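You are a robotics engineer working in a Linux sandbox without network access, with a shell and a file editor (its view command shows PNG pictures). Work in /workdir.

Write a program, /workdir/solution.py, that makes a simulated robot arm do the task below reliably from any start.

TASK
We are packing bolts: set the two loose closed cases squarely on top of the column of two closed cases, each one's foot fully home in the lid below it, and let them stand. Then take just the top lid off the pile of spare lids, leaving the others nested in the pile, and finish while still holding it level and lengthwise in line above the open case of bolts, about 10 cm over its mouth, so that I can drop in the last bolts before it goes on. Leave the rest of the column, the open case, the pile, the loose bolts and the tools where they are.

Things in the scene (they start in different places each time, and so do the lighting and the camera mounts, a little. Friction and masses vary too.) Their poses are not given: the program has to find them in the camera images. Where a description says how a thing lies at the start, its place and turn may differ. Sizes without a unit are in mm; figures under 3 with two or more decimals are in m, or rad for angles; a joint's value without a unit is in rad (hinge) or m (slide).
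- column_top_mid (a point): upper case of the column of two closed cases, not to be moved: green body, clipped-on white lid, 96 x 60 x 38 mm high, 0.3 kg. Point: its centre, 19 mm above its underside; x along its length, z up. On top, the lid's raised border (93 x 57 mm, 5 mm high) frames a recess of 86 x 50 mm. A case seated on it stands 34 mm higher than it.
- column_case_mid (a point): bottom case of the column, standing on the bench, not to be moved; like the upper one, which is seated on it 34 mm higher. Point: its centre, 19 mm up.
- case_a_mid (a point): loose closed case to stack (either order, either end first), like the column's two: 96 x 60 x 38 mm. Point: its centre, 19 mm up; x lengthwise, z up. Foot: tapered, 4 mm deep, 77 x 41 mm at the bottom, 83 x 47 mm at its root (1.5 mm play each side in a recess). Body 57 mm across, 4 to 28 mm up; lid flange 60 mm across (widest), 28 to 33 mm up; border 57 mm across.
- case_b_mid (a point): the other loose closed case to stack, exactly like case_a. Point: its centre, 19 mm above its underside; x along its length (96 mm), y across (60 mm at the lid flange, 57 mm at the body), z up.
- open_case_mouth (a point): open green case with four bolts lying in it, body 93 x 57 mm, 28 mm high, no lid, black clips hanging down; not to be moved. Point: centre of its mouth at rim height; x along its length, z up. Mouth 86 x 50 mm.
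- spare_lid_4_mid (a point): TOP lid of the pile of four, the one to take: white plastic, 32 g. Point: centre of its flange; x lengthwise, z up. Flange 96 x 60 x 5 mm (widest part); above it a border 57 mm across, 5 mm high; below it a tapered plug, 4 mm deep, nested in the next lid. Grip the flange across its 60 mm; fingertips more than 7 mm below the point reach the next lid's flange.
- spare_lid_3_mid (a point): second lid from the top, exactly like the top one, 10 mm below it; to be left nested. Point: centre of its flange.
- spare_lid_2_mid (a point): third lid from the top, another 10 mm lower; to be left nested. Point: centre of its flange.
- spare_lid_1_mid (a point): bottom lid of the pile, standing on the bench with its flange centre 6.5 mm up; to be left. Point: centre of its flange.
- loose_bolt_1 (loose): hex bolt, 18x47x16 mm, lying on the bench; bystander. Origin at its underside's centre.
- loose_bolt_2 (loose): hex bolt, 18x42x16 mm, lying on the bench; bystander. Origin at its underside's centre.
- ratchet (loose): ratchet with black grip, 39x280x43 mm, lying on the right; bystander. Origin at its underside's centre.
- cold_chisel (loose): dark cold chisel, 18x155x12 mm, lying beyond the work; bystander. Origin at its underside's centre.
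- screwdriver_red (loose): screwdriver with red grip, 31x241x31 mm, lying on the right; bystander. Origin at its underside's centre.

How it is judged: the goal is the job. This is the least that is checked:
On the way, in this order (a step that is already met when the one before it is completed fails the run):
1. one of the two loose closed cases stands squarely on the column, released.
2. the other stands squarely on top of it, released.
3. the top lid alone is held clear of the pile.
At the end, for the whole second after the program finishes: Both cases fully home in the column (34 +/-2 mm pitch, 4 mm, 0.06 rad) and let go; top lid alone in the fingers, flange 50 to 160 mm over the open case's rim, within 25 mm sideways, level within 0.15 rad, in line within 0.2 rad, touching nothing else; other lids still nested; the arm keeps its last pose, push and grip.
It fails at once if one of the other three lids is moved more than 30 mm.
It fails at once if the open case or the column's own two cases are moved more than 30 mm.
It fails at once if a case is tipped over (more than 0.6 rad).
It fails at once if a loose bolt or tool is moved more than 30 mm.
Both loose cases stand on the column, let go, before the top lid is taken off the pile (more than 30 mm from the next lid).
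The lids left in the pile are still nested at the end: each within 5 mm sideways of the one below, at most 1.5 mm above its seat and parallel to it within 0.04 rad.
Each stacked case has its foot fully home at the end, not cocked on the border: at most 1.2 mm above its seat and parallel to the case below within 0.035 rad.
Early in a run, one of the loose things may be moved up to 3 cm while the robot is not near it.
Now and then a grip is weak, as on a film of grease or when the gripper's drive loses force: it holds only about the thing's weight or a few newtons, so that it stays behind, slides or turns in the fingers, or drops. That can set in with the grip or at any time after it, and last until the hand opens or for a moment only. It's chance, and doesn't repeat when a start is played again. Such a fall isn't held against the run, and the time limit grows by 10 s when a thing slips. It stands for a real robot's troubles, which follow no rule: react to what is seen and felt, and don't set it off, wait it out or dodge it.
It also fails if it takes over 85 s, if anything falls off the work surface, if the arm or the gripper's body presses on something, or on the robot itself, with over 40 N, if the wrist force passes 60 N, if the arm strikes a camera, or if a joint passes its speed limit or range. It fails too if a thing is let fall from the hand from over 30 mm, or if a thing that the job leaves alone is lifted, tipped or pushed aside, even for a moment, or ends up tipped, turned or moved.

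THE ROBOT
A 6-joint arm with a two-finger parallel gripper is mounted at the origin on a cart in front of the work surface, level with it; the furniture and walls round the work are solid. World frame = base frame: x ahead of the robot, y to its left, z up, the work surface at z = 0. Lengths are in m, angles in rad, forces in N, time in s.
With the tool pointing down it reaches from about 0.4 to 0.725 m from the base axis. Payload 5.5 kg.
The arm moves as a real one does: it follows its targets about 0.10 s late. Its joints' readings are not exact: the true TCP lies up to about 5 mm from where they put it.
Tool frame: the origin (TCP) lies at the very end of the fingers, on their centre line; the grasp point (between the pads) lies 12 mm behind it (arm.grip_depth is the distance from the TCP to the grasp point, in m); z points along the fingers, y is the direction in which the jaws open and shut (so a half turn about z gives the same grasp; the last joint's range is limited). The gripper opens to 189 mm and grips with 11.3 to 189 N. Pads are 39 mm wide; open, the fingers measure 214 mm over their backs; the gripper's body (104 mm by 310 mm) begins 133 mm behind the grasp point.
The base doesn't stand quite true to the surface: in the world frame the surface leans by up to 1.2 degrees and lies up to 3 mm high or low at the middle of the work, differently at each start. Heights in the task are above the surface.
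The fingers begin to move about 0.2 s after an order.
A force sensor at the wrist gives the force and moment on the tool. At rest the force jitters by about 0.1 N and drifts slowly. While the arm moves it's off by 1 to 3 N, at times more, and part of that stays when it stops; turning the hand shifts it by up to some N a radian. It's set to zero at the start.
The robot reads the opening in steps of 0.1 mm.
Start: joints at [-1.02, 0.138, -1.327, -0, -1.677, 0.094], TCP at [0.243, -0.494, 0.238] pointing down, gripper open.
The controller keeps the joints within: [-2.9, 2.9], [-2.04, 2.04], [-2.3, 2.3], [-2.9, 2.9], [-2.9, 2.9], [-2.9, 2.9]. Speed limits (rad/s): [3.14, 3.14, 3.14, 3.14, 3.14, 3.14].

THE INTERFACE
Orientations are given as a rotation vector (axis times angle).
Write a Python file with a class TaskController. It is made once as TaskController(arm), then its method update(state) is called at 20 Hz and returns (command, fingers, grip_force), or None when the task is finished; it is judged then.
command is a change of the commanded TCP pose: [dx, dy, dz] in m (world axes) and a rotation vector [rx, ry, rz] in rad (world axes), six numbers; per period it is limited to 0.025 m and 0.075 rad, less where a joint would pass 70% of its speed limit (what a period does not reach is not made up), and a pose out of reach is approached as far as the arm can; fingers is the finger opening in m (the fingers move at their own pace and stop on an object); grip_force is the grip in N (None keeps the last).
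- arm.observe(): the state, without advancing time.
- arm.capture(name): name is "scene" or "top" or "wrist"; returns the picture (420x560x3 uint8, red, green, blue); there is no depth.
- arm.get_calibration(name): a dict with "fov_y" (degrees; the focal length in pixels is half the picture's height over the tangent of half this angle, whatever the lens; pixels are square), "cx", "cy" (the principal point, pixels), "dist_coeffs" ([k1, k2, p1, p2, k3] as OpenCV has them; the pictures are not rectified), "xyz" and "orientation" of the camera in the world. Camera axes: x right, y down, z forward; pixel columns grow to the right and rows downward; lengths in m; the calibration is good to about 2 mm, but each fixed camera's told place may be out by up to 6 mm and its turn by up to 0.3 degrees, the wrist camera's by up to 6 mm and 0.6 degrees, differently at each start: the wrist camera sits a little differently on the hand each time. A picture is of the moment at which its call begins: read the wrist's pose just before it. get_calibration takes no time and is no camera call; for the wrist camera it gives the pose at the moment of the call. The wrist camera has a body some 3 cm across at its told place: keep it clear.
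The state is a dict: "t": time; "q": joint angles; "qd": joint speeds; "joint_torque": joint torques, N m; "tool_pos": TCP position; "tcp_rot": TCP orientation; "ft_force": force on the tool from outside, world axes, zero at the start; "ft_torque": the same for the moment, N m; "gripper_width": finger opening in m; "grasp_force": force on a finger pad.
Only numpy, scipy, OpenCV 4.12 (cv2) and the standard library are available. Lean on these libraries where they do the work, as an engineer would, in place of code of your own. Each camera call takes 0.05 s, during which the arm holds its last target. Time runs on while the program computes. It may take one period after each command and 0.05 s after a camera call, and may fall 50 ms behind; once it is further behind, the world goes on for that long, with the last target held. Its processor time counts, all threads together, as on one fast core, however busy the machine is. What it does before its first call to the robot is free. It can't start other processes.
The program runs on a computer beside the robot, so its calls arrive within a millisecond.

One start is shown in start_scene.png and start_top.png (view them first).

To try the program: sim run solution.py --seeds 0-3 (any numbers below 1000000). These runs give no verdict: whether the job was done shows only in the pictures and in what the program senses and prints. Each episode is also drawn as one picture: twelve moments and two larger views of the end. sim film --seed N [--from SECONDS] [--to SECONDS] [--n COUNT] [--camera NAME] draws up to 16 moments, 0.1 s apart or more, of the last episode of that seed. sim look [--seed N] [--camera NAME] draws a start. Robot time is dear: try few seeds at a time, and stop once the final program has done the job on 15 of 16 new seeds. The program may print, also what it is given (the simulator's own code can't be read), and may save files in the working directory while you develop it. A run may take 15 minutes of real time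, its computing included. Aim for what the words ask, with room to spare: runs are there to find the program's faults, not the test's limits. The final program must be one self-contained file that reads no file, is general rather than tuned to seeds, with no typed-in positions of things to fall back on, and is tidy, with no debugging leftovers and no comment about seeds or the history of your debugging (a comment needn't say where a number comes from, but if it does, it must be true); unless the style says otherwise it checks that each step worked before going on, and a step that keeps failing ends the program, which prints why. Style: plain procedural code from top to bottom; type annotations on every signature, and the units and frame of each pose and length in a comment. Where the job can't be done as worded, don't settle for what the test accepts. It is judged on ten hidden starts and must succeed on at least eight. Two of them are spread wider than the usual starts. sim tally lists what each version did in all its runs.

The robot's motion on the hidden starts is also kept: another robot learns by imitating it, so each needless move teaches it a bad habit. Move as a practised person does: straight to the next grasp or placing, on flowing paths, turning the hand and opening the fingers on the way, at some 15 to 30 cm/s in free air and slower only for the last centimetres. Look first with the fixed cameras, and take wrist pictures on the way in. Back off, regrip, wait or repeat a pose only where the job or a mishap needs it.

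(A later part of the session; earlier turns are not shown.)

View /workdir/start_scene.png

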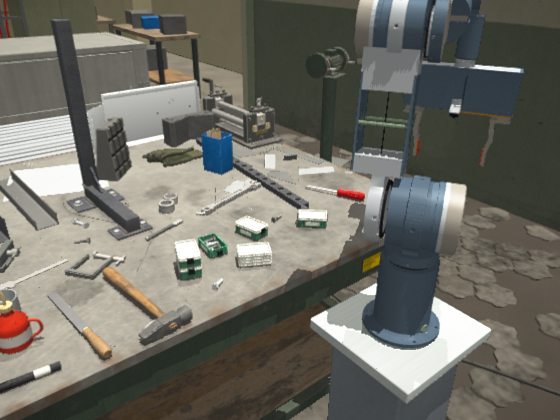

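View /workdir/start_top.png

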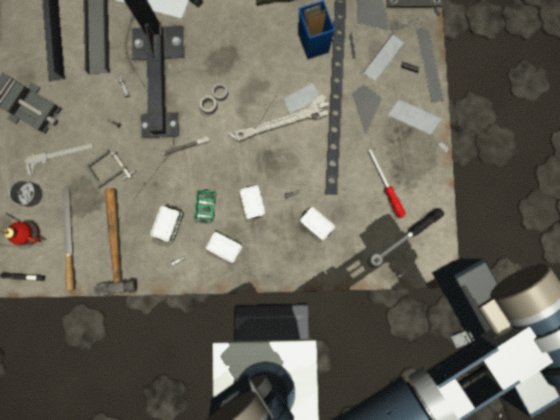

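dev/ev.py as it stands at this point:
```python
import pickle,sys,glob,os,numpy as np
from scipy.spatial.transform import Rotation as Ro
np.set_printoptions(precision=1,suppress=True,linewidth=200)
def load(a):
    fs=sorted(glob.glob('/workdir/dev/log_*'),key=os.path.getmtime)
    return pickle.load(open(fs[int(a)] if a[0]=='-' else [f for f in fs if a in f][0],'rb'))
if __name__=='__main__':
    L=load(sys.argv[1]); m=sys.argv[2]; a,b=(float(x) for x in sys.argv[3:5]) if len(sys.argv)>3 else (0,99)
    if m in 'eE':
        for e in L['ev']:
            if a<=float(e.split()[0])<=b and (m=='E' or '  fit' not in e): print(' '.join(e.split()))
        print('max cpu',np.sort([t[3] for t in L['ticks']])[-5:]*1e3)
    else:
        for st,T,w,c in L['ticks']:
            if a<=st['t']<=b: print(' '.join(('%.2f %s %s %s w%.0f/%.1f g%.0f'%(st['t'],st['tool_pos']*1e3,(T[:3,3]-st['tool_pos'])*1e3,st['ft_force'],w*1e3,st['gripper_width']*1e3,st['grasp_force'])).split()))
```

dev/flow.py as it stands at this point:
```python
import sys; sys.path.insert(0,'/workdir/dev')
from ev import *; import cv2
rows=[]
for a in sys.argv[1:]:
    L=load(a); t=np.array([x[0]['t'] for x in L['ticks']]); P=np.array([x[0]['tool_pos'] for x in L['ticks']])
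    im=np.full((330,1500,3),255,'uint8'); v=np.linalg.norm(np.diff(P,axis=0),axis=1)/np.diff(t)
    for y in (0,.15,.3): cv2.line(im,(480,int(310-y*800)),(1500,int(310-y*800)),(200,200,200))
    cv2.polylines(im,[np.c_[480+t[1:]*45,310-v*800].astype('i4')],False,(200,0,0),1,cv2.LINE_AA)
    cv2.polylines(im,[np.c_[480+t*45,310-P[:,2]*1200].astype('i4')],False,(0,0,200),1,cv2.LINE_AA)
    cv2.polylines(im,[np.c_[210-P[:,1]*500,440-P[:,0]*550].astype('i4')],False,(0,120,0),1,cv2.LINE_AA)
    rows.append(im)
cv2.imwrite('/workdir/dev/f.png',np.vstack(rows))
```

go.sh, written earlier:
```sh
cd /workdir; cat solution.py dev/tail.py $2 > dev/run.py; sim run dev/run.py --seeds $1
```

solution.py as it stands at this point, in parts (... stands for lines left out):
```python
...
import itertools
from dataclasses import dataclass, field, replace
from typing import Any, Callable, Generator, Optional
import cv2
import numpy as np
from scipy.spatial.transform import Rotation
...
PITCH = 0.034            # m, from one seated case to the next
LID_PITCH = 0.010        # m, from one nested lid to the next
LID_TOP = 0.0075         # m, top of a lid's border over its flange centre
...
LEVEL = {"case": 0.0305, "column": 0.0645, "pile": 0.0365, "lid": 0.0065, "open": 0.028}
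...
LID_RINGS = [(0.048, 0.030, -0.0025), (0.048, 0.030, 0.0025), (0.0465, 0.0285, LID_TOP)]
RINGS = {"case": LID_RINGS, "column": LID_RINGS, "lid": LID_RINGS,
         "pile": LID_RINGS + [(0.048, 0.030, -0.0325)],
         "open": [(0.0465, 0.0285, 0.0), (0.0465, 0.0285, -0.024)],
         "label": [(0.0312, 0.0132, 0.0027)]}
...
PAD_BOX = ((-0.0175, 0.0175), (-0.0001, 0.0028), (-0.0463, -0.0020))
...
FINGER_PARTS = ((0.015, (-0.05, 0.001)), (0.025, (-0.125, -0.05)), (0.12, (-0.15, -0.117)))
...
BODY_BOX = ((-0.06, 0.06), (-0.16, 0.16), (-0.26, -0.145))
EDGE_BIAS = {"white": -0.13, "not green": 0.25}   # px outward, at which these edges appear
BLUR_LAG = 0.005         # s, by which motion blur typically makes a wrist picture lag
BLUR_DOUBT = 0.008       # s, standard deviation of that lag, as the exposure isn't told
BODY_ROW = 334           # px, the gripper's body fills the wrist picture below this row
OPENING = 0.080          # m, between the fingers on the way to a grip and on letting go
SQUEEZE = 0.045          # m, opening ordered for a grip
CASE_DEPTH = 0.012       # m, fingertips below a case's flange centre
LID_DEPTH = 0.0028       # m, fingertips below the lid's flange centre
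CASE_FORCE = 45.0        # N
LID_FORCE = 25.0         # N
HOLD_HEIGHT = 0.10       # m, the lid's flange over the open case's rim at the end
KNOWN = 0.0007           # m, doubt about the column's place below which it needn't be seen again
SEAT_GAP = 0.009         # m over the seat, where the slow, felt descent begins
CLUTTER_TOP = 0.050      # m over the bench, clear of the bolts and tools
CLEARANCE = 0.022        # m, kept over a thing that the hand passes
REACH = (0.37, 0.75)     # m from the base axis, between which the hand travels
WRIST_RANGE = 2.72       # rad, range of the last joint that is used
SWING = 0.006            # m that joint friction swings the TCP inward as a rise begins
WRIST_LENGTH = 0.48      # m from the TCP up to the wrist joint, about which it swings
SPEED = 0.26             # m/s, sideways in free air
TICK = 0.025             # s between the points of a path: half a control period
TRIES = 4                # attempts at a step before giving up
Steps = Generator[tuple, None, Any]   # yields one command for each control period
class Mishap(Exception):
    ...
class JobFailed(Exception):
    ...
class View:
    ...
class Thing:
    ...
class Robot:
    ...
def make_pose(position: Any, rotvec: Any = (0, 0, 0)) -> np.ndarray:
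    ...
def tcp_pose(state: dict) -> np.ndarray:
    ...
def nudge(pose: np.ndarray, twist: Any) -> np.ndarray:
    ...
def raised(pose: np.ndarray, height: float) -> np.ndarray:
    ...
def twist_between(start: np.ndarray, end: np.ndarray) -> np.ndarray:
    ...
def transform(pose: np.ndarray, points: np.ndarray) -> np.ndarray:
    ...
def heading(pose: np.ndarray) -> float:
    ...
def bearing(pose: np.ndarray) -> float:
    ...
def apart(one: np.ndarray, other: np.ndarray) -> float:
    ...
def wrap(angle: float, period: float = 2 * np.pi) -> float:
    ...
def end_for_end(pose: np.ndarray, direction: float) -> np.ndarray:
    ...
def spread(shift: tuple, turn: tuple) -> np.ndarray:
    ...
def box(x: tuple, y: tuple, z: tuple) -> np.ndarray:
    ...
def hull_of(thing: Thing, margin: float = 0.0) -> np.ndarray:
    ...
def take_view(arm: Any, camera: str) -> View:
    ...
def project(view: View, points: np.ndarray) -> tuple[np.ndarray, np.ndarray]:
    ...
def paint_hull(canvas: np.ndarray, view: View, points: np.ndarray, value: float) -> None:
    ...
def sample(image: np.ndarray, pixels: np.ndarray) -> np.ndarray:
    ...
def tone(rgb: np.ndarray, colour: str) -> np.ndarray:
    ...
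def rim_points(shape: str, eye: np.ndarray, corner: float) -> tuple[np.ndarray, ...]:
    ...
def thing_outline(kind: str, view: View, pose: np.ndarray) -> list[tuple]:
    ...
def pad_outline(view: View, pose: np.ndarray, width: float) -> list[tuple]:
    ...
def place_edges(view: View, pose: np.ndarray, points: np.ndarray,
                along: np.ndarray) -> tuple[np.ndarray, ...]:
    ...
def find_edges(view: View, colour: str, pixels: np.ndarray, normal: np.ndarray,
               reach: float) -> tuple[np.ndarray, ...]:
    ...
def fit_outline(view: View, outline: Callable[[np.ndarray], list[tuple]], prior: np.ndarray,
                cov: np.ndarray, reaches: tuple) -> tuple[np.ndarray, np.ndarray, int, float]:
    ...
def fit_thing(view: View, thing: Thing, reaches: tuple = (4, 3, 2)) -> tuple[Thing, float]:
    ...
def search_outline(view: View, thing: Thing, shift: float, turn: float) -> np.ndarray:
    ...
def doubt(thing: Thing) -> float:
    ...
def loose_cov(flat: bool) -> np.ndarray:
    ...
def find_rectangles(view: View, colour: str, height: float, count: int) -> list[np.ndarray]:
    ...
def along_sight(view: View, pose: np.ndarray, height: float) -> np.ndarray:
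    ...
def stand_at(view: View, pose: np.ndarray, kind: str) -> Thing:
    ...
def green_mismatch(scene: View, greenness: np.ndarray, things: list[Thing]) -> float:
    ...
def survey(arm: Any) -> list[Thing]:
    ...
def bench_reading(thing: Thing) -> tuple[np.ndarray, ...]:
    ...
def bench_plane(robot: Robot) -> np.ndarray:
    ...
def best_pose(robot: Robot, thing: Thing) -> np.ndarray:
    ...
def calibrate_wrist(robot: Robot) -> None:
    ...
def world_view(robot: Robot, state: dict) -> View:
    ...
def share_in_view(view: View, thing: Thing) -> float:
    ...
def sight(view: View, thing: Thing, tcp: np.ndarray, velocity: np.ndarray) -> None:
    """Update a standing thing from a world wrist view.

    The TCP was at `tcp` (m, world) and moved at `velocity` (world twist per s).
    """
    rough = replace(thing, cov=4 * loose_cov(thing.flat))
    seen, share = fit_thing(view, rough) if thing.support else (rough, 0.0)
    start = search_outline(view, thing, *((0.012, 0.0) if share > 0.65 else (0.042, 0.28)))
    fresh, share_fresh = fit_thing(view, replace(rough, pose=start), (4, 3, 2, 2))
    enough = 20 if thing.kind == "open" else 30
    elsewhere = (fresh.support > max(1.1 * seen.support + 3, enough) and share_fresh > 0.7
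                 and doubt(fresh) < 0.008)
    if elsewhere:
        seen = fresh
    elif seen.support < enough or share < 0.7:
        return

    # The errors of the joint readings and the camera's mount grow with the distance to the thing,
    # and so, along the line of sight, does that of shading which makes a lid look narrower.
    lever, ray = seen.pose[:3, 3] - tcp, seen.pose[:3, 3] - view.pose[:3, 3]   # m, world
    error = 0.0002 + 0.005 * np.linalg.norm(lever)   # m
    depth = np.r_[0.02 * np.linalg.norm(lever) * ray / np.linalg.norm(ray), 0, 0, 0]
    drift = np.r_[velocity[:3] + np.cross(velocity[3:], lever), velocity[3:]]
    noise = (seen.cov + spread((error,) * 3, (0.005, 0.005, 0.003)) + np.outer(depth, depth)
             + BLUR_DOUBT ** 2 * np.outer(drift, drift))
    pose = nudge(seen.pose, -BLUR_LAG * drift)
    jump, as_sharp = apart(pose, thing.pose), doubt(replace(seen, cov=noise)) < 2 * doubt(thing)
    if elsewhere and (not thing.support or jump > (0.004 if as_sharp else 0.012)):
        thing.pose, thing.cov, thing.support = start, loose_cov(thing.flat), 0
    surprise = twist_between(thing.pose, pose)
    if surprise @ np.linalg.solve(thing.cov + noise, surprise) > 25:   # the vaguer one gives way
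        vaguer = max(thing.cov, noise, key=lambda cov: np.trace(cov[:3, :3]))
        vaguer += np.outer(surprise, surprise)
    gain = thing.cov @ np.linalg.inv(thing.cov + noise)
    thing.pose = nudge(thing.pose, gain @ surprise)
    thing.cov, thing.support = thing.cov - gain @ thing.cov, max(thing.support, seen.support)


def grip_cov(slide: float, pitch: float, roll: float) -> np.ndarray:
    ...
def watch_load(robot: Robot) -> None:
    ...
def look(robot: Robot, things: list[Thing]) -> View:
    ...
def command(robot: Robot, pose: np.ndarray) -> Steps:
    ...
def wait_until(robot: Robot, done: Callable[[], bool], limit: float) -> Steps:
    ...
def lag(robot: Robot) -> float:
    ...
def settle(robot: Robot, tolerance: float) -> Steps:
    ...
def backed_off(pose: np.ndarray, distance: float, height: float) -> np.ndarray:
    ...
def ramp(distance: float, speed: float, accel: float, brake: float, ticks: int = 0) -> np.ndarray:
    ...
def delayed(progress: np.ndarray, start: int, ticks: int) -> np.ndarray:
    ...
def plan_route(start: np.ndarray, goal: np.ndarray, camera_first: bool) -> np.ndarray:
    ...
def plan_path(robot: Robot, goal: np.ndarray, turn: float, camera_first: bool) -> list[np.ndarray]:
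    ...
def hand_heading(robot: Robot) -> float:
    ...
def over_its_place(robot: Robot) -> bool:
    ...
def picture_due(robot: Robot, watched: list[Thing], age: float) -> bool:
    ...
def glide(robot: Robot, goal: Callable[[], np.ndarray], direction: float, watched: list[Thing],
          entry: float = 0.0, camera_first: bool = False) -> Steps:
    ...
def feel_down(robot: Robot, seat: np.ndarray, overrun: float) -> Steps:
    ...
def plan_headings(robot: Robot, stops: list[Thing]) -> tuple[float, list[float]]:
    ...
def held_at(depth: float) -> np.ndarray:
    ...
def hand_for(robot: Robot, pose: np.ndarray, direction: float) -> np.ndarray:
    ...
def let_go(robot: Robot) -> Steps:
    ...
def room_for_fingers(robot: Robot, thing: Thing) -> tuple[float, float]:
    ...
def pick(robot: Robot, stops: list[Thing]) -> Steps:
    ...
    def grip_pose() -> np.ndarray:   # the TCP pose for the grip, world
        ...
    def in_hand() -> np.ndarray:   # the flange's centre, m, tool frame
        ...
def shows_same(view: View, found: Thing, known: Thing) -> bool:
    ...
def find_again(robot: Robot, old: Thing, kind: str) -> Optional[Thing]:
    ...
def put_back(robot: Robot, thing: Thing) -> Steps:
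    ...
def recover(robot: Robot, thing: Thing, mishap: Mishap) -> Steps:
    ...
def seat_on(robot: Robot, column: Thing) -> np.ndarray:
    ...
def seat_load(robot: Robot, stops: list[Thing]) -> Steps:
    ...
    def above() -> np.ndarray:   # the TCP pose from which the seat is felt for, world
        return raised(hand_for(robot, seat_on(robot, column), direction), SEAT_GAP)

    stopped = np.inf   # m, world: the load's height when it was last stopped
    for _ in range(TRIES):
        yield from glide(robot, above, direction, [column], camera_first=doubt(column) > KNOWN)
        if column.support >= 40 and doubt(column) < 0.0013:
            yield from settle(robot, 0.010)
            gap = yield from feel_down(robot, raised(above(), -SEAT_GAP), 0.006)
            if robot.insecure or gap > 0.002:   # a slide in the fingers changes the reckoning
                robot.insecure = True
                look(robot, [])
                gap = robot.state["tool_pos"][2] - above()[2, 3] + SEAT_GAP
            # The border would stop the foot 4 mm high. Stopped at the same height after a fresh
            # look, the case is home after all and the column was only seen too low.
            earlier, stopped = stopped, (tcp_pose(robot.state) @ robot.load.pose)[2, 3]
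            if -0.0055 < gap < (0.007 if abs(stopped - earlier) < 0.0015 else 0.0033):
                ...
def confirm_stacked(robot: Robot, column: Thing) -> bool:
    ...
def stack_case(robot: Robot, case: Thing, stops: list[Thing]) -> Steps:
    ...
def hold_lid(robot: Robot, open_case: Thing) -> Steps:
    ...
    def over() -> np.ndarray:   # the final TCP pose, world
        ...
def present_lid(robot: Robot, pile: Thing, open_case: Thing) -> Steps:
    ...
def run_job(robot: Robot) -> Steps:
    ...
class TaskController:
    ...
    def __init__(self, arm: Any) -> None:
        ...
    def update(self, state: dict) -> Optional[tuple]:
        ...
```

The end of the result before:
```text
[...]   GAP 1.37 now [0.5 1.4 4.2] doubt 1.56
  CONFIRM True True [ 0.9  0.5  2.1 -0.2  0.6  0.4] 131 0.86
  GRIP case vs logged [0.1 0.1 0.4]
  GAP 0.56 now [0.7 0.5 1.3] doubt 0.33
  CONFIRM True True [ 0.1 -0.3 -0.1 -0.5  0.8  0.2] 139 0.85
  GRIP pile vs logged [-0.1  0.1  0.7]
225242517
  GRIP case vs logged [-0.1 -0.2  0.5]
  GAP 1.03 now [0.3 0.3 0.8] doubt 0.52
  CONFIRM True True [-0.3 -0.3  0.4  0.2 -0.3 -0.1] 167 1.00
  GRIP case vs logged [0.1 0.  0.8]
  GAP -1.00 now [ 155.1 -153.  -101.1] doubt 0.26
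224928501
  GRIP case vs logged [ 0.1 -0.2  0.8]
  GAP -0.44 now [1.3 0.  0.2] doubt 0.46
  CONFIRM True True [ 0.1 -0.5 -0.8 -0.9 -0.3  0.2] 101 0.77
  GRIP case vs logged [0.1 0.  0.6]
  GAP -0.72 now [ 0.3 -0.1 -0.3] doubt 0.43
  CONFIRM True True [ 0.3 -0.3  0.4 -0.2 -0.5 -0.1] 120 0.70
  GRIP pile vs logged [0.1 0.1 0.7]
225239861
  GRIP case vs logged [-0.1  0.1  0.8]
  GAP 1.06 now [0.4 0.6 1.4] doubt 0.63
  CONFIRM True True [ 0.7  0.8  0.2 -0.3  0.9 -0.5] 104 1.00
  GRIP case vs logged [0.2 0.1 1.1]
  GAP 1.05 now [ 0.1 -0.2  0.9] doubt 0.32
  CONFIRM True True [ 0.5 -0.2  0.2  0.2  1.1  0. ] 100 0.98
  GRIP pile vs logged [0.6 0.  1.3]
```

```bash
cd /workdir && cp solution.py /tmp/keep.py; for k in 0.0 0.01 0.02; do sed "s/np.r_\[0.02 \* np.linalg.norm(lever)/np.r_[$k * np.linalg.norm(lever)/" /tmp/keep.py > solution.py; echo "k=$k"; python3 dev/replay.py 226070572 225476929 225490676 225484225 225480986 225249653 225233186 225242517 224928501 225239861 224320351 224302874 224874280 2>/dev/null| awk '/^2/{printf "\n%s: ",$1} /GAP/{sub(/.*now/,""); printf "%s |",$0}'; echo; done; cp /tmp/keep.py solution.py
```

```text
k=0.0

226070572:  [1.2 0.1 3.8] doubt 0.42 | [0.5 0.4 4. ] doubt 0.33 | [ 1.6 -1.2  2.1] doubt 0.30 | [ 1.7 -1.6  2.5] doubt 0.27 |
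225476929:  [ 1.  -0.2  1.3] doubt 1.29 | [-0.1 -0.   0.4] doubt 0.32 |
225490676:  [-0.   0.7  1.1] doubt 0.85 | [ 0.  -0.1 -0. ] doubt 0.24 |
225484225:  [ 0.7 -0.6  1.1] doubt 0.48 | [ 0.2 -0.2 -0.8] doubt 0.31 |
225480986:  [0.5 0.2 1.9] doubt 0.61 | [ 0.5 -0.   0.4] doubt 0.20 |
225249653:  [ 0.6 -0.2  1.8] doubt 0.57 | [0.8 0.  0.5] doubt 0.32 |
225233186:  [0.4 1.9 3.1] doubt 1.49 | [0.8 0.5 1.5] doubt 0.32 |
225242517:  [0.3 0.2 1. ] doubt 0.51 | [ 155.1 -152.9 -101.2] doubt 0.26 |
224928501:  [1.2 0.2 0.5] doubt 0.40 | [ 0.3 -0.1 -0.4] doubt 0.43 |
225239861:  [0.2 0.5 1.1] doubt 0.59 | [ 0.  -0.2  0.7] doubt 0.31 |
224320351:  [-1.4 -1.9 -1.3] doubt 1.68 | [-0.1 -1.5  0. ] doubt 0.45 | [-1.4 -1.   0.9] doubt 0.31 |
224302874:  [-0.9  2.2  2.9] doubt 1.78 | [ 6.4 -1.9  5.3] doubt 0.54 | [ 0.7 -1.1  0.6] doubt 0.40 | [ 1.1 -1.1  1.2] doubt 0.33 |
224874280:  [ 0.9 -0.8  2.3] doubt 1.37 | [-0.1 -0.7  1.2] doubt 0.37 |
k=0.01

226070572:  [1.3 0.2 3.3] doubt 0.42 | [0.5 0.4 3.9] doubt 0.34 | [ 1.6 -1.   1.4] doubt 0.30 | [ 1.7 -1.4  1.8] doubt 0.27 |
225476929:  [ 1.  -0.1  1.2] doubt 1.32 | [-0.1 -0.1  0.2] doubt 0.33 |
225490676:  [0.  0.8 1. ] doubt 0.89 | [ 0.1 -0.1  0.1] doubt 0.24 |
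225484225:  [ 0.6 -0.6  0.7] doubt 0.50 | [ 0.2 -0.2 -0.7] doubt 0.32 |
225480986:  [0.7 0.2 1.6] doubt 0.65 | [ 0.5 -0.   0.5] doubt 0.20 |
225249653:  [ 0.6 -0.2  1.7] doubt 0.57 | [ 0.8 -0.   0.4] doubt 0.33 |
225233186:  [0.5 1.7 3.6] doubt 1.52 | [0.7 0.5 1.4] doubt 0.33 |
225242517:  [0.3 0.2 1. ] doubt 0.51 | [ 155.1 -153.  -101.2] doubt 0.26 |
224928501:  [1.3 0.1 0.4] doubt 0.40 | [ 0.3 -0.1 -0.3] doubt 0.43 |
225239861:  [0.3 0.6 1.3] doubt 0.60 | [ 0.1 -0.2  0.8] doubt 0.31 |
224320351:  [-1.5 -2.  -1.6] doubt 1.70 | [-0.1 -1.5  0. ] doubt 0.45 | [-1.4 -1.   0.9] doubt 0.31 |
224302874:  [-1.   2.2  2.8] doubt 1.82 | [ 6.4 -1.9  5.1] doubt 0.54 | [ 0.7 -1.1  0.4] doubt 0.40 | [ 1.1 -1.1  1.1] doubt 0.34 |
224874280:  [ 1.1 -0.8  1.4] doubt 1.37 | [-0.  -0.6  0.9] doubt 0.39 |
k=0.02

226070572:  [1.4 0.2 2.5] doubt 0.42 | [0.6 0.5 3.4] doubt 0.34 | [ 1.6 -0.8  0.6] doubt 0.31 | [ 1.7 -1.2  1. ] doubt 0.27 |
225476929:  [ 1.  -0.6  2.1] doubt 1.40 | [-0.1 -0.1  0.1] doubt 0.33 |
225490676:  [0.1 0.9 0.8] doubt 0.97 | [ 0.1 -0.1  0.1] doubt 0.24 |
225484225:  [ 0.1 -0.9 -0.2] doubt 0.53 | [ 0.2 -0.2 -0.7] doubt 0.32 |
225480986:  [1.  0.3 1. ] doubt 0.72 | [ 0.5 -0.   0.6] doubt 0.21 |
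225249653:  [ 0.6 -0.2  1.7] doubt 0.57 | [ 0.9 -0.   0.3] doubt 0.33 |
225233186:  [0.5 1.4 4.2] doubt 1.56 | [0.7 0.5 1.3] doubt 0.33 |
225242517:  [0.3 0.3 0.8] doubt 0.52 | [ 155.1 -153.  -101.1] doubt 0.26 |
224928501:  [1.3 0.  0.2] doubt 0.46 | [ 0.3 -0.1 -0.3] doubt 0.43 |
225239861:  [0.4 0.6 1.4] doubt 0.63 | [ 0.1 -0.2  0.9] doubt 0.32 |
224320351:  [-1.7 -2.  -2.3] doubt 1.76 | [-0.1 -1.5 -0.2] doubt 0.45 | [-1.4 -1.1  0.8] doubt 0.31 |
224302874:  [-1.   2.4  2.5] doubt 1.90 | [ 6.4 -1.9  5. ] doubt 0.54 | [ 0.8 -1.1  0.2] doubt 0.40 | [ 1.1 -1.2  1.1] doubt 0.34 |
224874280:  [ 1.4 -0.7  0.2] doubt 1.38 | [ 0.1 -0.6  0.5] doubt 0.41 |
```

```bash
cd /workdir && sed -i 's/np.r_\[0.02 \* np.linalg.norm(lever)/np.r_[0.015 * np.linalg.norm(lever)/; s/else 0.0033):/else 0.0035):/' solution.py && bash dev/go.sh 100,5,2 | tee /tmp/o.txt; for l in $(grep -o 'log_[0-9]*' /tmp/o.txt | cut -c5-); do python3 dev/ev.py $l e 0 9 | grep -E "column|GAP|cpu" | cut -c1-170; done; python3 dev/flow.py $(grep -o 'log_[0-9]*' /tmp/o.txt | cut -c5-)
```

View /workdir/dev/f.png

```text
seed 100: ran (21.81 s, 0.26 s of it while the program computed)
  peaks (forces smoothed over 0.04 s; joint_speed as a share of its limit): {'wrist_N': 10.57, 'joint_speed': 0.49}
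  printed:
    4.56 GRIP case [432.3 212.2  27.5   0.2   0.4  97.4] best z 27.5 w 59.6
    7.96 GAP -2.45 F [-2.3 -0.7 13.3] lat [ 0.3 -0.1] load [  0.1   0.  -11.4   0.   -0.    0. ]
    8.36 CONFIRM True [ 0.1 -0.3 -2.3 -0.9  1.4  0.3]
    11.56 GRIP case [442.3 -42.3  27.8   0.5   0.3  22.7] best z 27.9 w 59.6
    14.66 GAP 0.04 F [-2.8  0.6 13.3] lat [-0.  0.] load [ -0.    0.  -11.4   0.   -0.    0. ]
    15.06 CONFIRM True [ 0.1 -0.2  0.5 -1.1 -0.3 -0. ]
    18.31 GRIP pile [ 488.  -180.2   38.7    0.5    0.1  106.4] best z 37.6 w 59.1
    19.26 INSECURE [-5.2 -0.3  2.7  0.2 -1.3  0.1] g 25
    20.5 s: both cases are stacked and the lid is over the open case
    20.51 END load [-5.2 -0.3  2.7  0.2 -1.3  0.1] classes [212.6 325.5] open seen [39]
    /workdir/dev/log_226556865.pkl
seed 5: ran (19.4 s, 0.2 s of it while the program computed)
  peaks (forces smoothed over 0.04 s; joint_speed as a share of its limit): {'wrist_N': 11.18, 'joint_speed': 0.53}
  printed:
    2.85 GRIP case [ 424.4 -246.8   24.     0.6   -0.1  160.1] best z 24.0 w 59.6
    6.55 GAP 2.17 F [-1.  -3.7 13.8] lat [ 0.4 -0. ] load [  1.4   0.  -12.7   0.   -0.    0. ]
    7.00 CONFIRM True [-0.3 -0.4  0.5 -0.6  0.4  0.1]
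    9.55 GRIP case [505.6   7.2  27.9   0.4  -0.3 113. ] best z 27.8 w 59.6
    12.00 GAP 1.42 F [-2.8  0.7 11.7] lat [0.1 0. ] load [  0.    0.  -11.4   0.   -0.    0. ]
    12.40 CONFIRM True [-0.4 -0.5 -0.4 -0.9 -0.1  0.3]
    15.00 GRIP pile [682.9 121.   35.    0.4  -0.4 106.5] best z 34.8 w 59.7
    18.1 s: both cases are stacked and the lid is over the open case
    18.10 END load [ 0.7  0.  -3.4  0.  -0.   0. ] classes [182.2 297. ] open seen [0]
    /workdir/dev/log_226543207.pkl
seed 2: ran (22.89 s, 0.19 s of it while the program computed)
  peaks (forces smoothed over 0.04 s; joint_speed as a share of its limit): {'wrist_N': 17.5, 'joint_speed': 0.5}
  printed:
    4.69 GRIP case [662.6 204.5  30.3  -0.   -0.1 146.1] best z 30.3 w 59.6
    8.49 GAP -1.63 F [-2.9  0.8 16.4] lat [ 0.  -0.1] load [  0.    0.  -12.1   0.   -0.    0. ]
    8.89 CONFIRM True [ 0.1  0.1 -1.8  0.4  0.1  0.3]
    11.49 GRIP case [630.2 -44.3  27.   -0.2  -0.5 157.9] best z 27.1 w 59.6
    14.24 GAP -0.01 F [-3.8  1.6 20.2] lat [ 0.3 -0.3] load [ -0.2   0.  -11.3   0.   -0.    0. ]
    14.64 CONFIRM True [ 0.4 -0.2  0.3 -0.2  0.3  0.1]
    17.54 GRIP pile [ 414.6 -248.2   30.7   -0.2   -0.7  162.8] best z 30.8 w 59.7
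    20.54 INSECURE [-2.  -0.5  1.9  2.3  1.4 -0.7] g 25
    21.6 s: both cases are stacked and the lid is over the open case
    21.59 END load [-2.  -0.5  1.9  2.3  1.4 -0.7] classes [238.9 339.2] open seen [87]
    /workdir/dev/log_226552905.pkl
seed 2 drawn, picture: /workdir/pics/film_63_2.png
seed 5 drawn, picture: /workdir/pics/film_63_5.png
seed 100 drawn, picture: /workdir/pics/film_63_100.png
3 run
5.31 pic 7 sight column False [677.9 205.9 61.3 0.1 0.3 127.2] doubt 10.00 best [677.9 205.9 61.3 0.1 0.3 127.2] v 230 rel [-221. -40. 290.]
5.56 pic 8 sight column True [683.4 213.2 58.3 -0.1 0.5 127.7] doubt 2.81 best [682.6 212.8 60.3 0.1 0.4 127.8] v 258 rel [-158. -57. 296.]
5.81 pic 9 sight column True [682.7 212.8 58.8 -0.2 0.5 127.7] doubt 1.92 best [682.1 212.5 60.5 0.1 0.4 127.8] v 245 rel [-88. -56. 296.]
6.06 pic 10 sight column True [680.1 210.9 59.4 -0.1 0.4 127.4] doubt 1.12 best [679.8 210.8 60.6 0.1 0.4 127.4] v 170 rel [-39. -33. 300.]
6.31 pic 11 sight column False [680.1 210.9 59.4 -0.1 0.4 127.4] doubt 1.12 best [679.8 210.8 60.6 0.1 0.4 127.4] v 107 rel [-24. -8. 307.]
7.96 GAP -2.45 F [-2.3 -0.7 13.3] lat [ 0.3 -0.1] load [ 0.1 0. -11.4 0. -0. 0. ]
max cpu [ 76.4  78.9 110.8 117.9 287.5]
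4.40 pic 9 sight column True [528.8 210.2 62. 0.4 -0.3 58.9] doubt 3.30 best [528.7 210.7 61. 0.4 -0.4 58.9] v 260 rel [-180. -139. 275.]
4.65 pic 10 sight column True [527.3 206.9 63.9 0.3 -0.4 58.8] doubt 2.06 best [527.2 207.4 62.6 0.3 -0.6 58.8] v 257 rel [-106. -116. 279.]
4.90 pic 11 sight column True [526.9 206.1 63.8 0.2 -0.5 58.6] doubt 1.38 best [526.8 206.3 63. 0.2 -0.6 58.6] v 215 rel [-57. -78. 290.]
5.15 pic 12 sight column True [526.9 205.5 64.1 0.1 -0.5 58.6] doubt 0.91 best [526.8 205.6 63.4 0.2 -0.6 58.6] v 167 rel [-35. -40. 301.]
5.40 pic 13 sight column False [526.9 205.5 64.1 0.1 -0.5 58.6] doubt 0.91 best [526.8 205.6 63.4 0.2 -0.6 58.6] v 98 rel [-26. -12. 308.]
6.55 GAP 2.17 F [-1. -3.7 13.8] lat [ 0.4 -0. ] load [ 1.4 0. -12.7 0. -0. 0. ]
7.80 pic 16 sight column True [526.6 204.8 97.5 1. -0.1 58.6] doubt 0.38 best [526.6 204.7 97.6 0.5 -0.6 58.6] v 164 rel [-23. -14. 290.]
8.15 pic 17 sight column True [526.6 204.8 97.5 1.1 -0.2 58.6] doubt 0.36 best [526.6 204.8 97.6 0.5 -0.6 58.6] v 213 rel [ 4. -80. 274.]
8.50 pic 18 sight column True [526.7 204.9 97.6 1. -0.2 58.7] doubt 0.35 best [526.7 204.9 97.8 0.5 -0.6 58.7] v 194 rel [ 57. -132. 228.]
max cpu [ 69.4  72.2  72.5  73.3 255. ]
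1.99 pic 3 sight column True [418.8 -98.9 64.1 -0. 0.1 102.9] doubt 2.32 best [418.8 -98.9 64.2 -0. 0. 102.9] v 265 rel [-90. 71. 396.]
2.89 pic 4 sight column True [418.4 -97.9 62.7 -0.1 -0.2 102.8] doubt 1.56 best [418.5 -98. 62.9 -0. -0.1 102.8] v 261 rel [129. 64. 333.]
3.24 pic 5 sight column True [418.4 -97.9 62.4 -0.1 -0.3 102.8] doubt 1.42 best [418.6 -97.9 62.9 -0.1 -0.1 102.9] v 316 rel [233. 59. 313.]
5.74 pic 9 sight column False [418.4 -97.9 62.4 -0.1 -0.3 102.8] doubt 1.42 best [418.6 -97.9 62.9 -0.1 -0.2 102.9] v 263 rel [242. -34. 299.]
5.99 pic 10 sight column True [418.5 -97.8 62.4 -0.1 -0.3 102.9] doubt 1.21 best [418.6 -97.8 62.8 -0.1 -0.2 102.9] v 273 rel [168. -57. 294.]
6.24 pic 11 sight column True [418.5 -97.8 62.3 -0. -0.3 102.8] doubt 1.06 best [418.6 -97.8 62.6 -0.1 -0.3 102.9] v 256 rel [ 97. -58. 294.]
6.49 pic 12 sight column True [418.5 -97.8 62.1 -0.1 -0.4 102.8] doubt 0.90 best [418.6 -97.7 62.3 -0.1 -0.3 102.8] v 206 rel [ 44. -40. 299.]
6.74 pic 13 sight column True [418.4 -97.7 61.5 -0. -0.4 102.7] doubt 0.73 best [418.5 -97.7 61.8 -0.1 -0.4 102.8] v 158 rel [ 9. -16. 305.]
6.99 pic 14 sight column False [418.4 -97.7 61.5 -0. -0.4 102.7] doubt 0.73 best [418.5 -97.7 61.8 -0.1 -0.4 102.8] v 94 rel [-11. 3. 308.]
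8.49 GAP -1.63 F [-2.9 0.8 16.4] lat [ 0. -0.1] load [ 0. 0. -12.1 0. -0. 0. ]
max cpu [ 65.4  69.5  70.6  76.  264.3]
```

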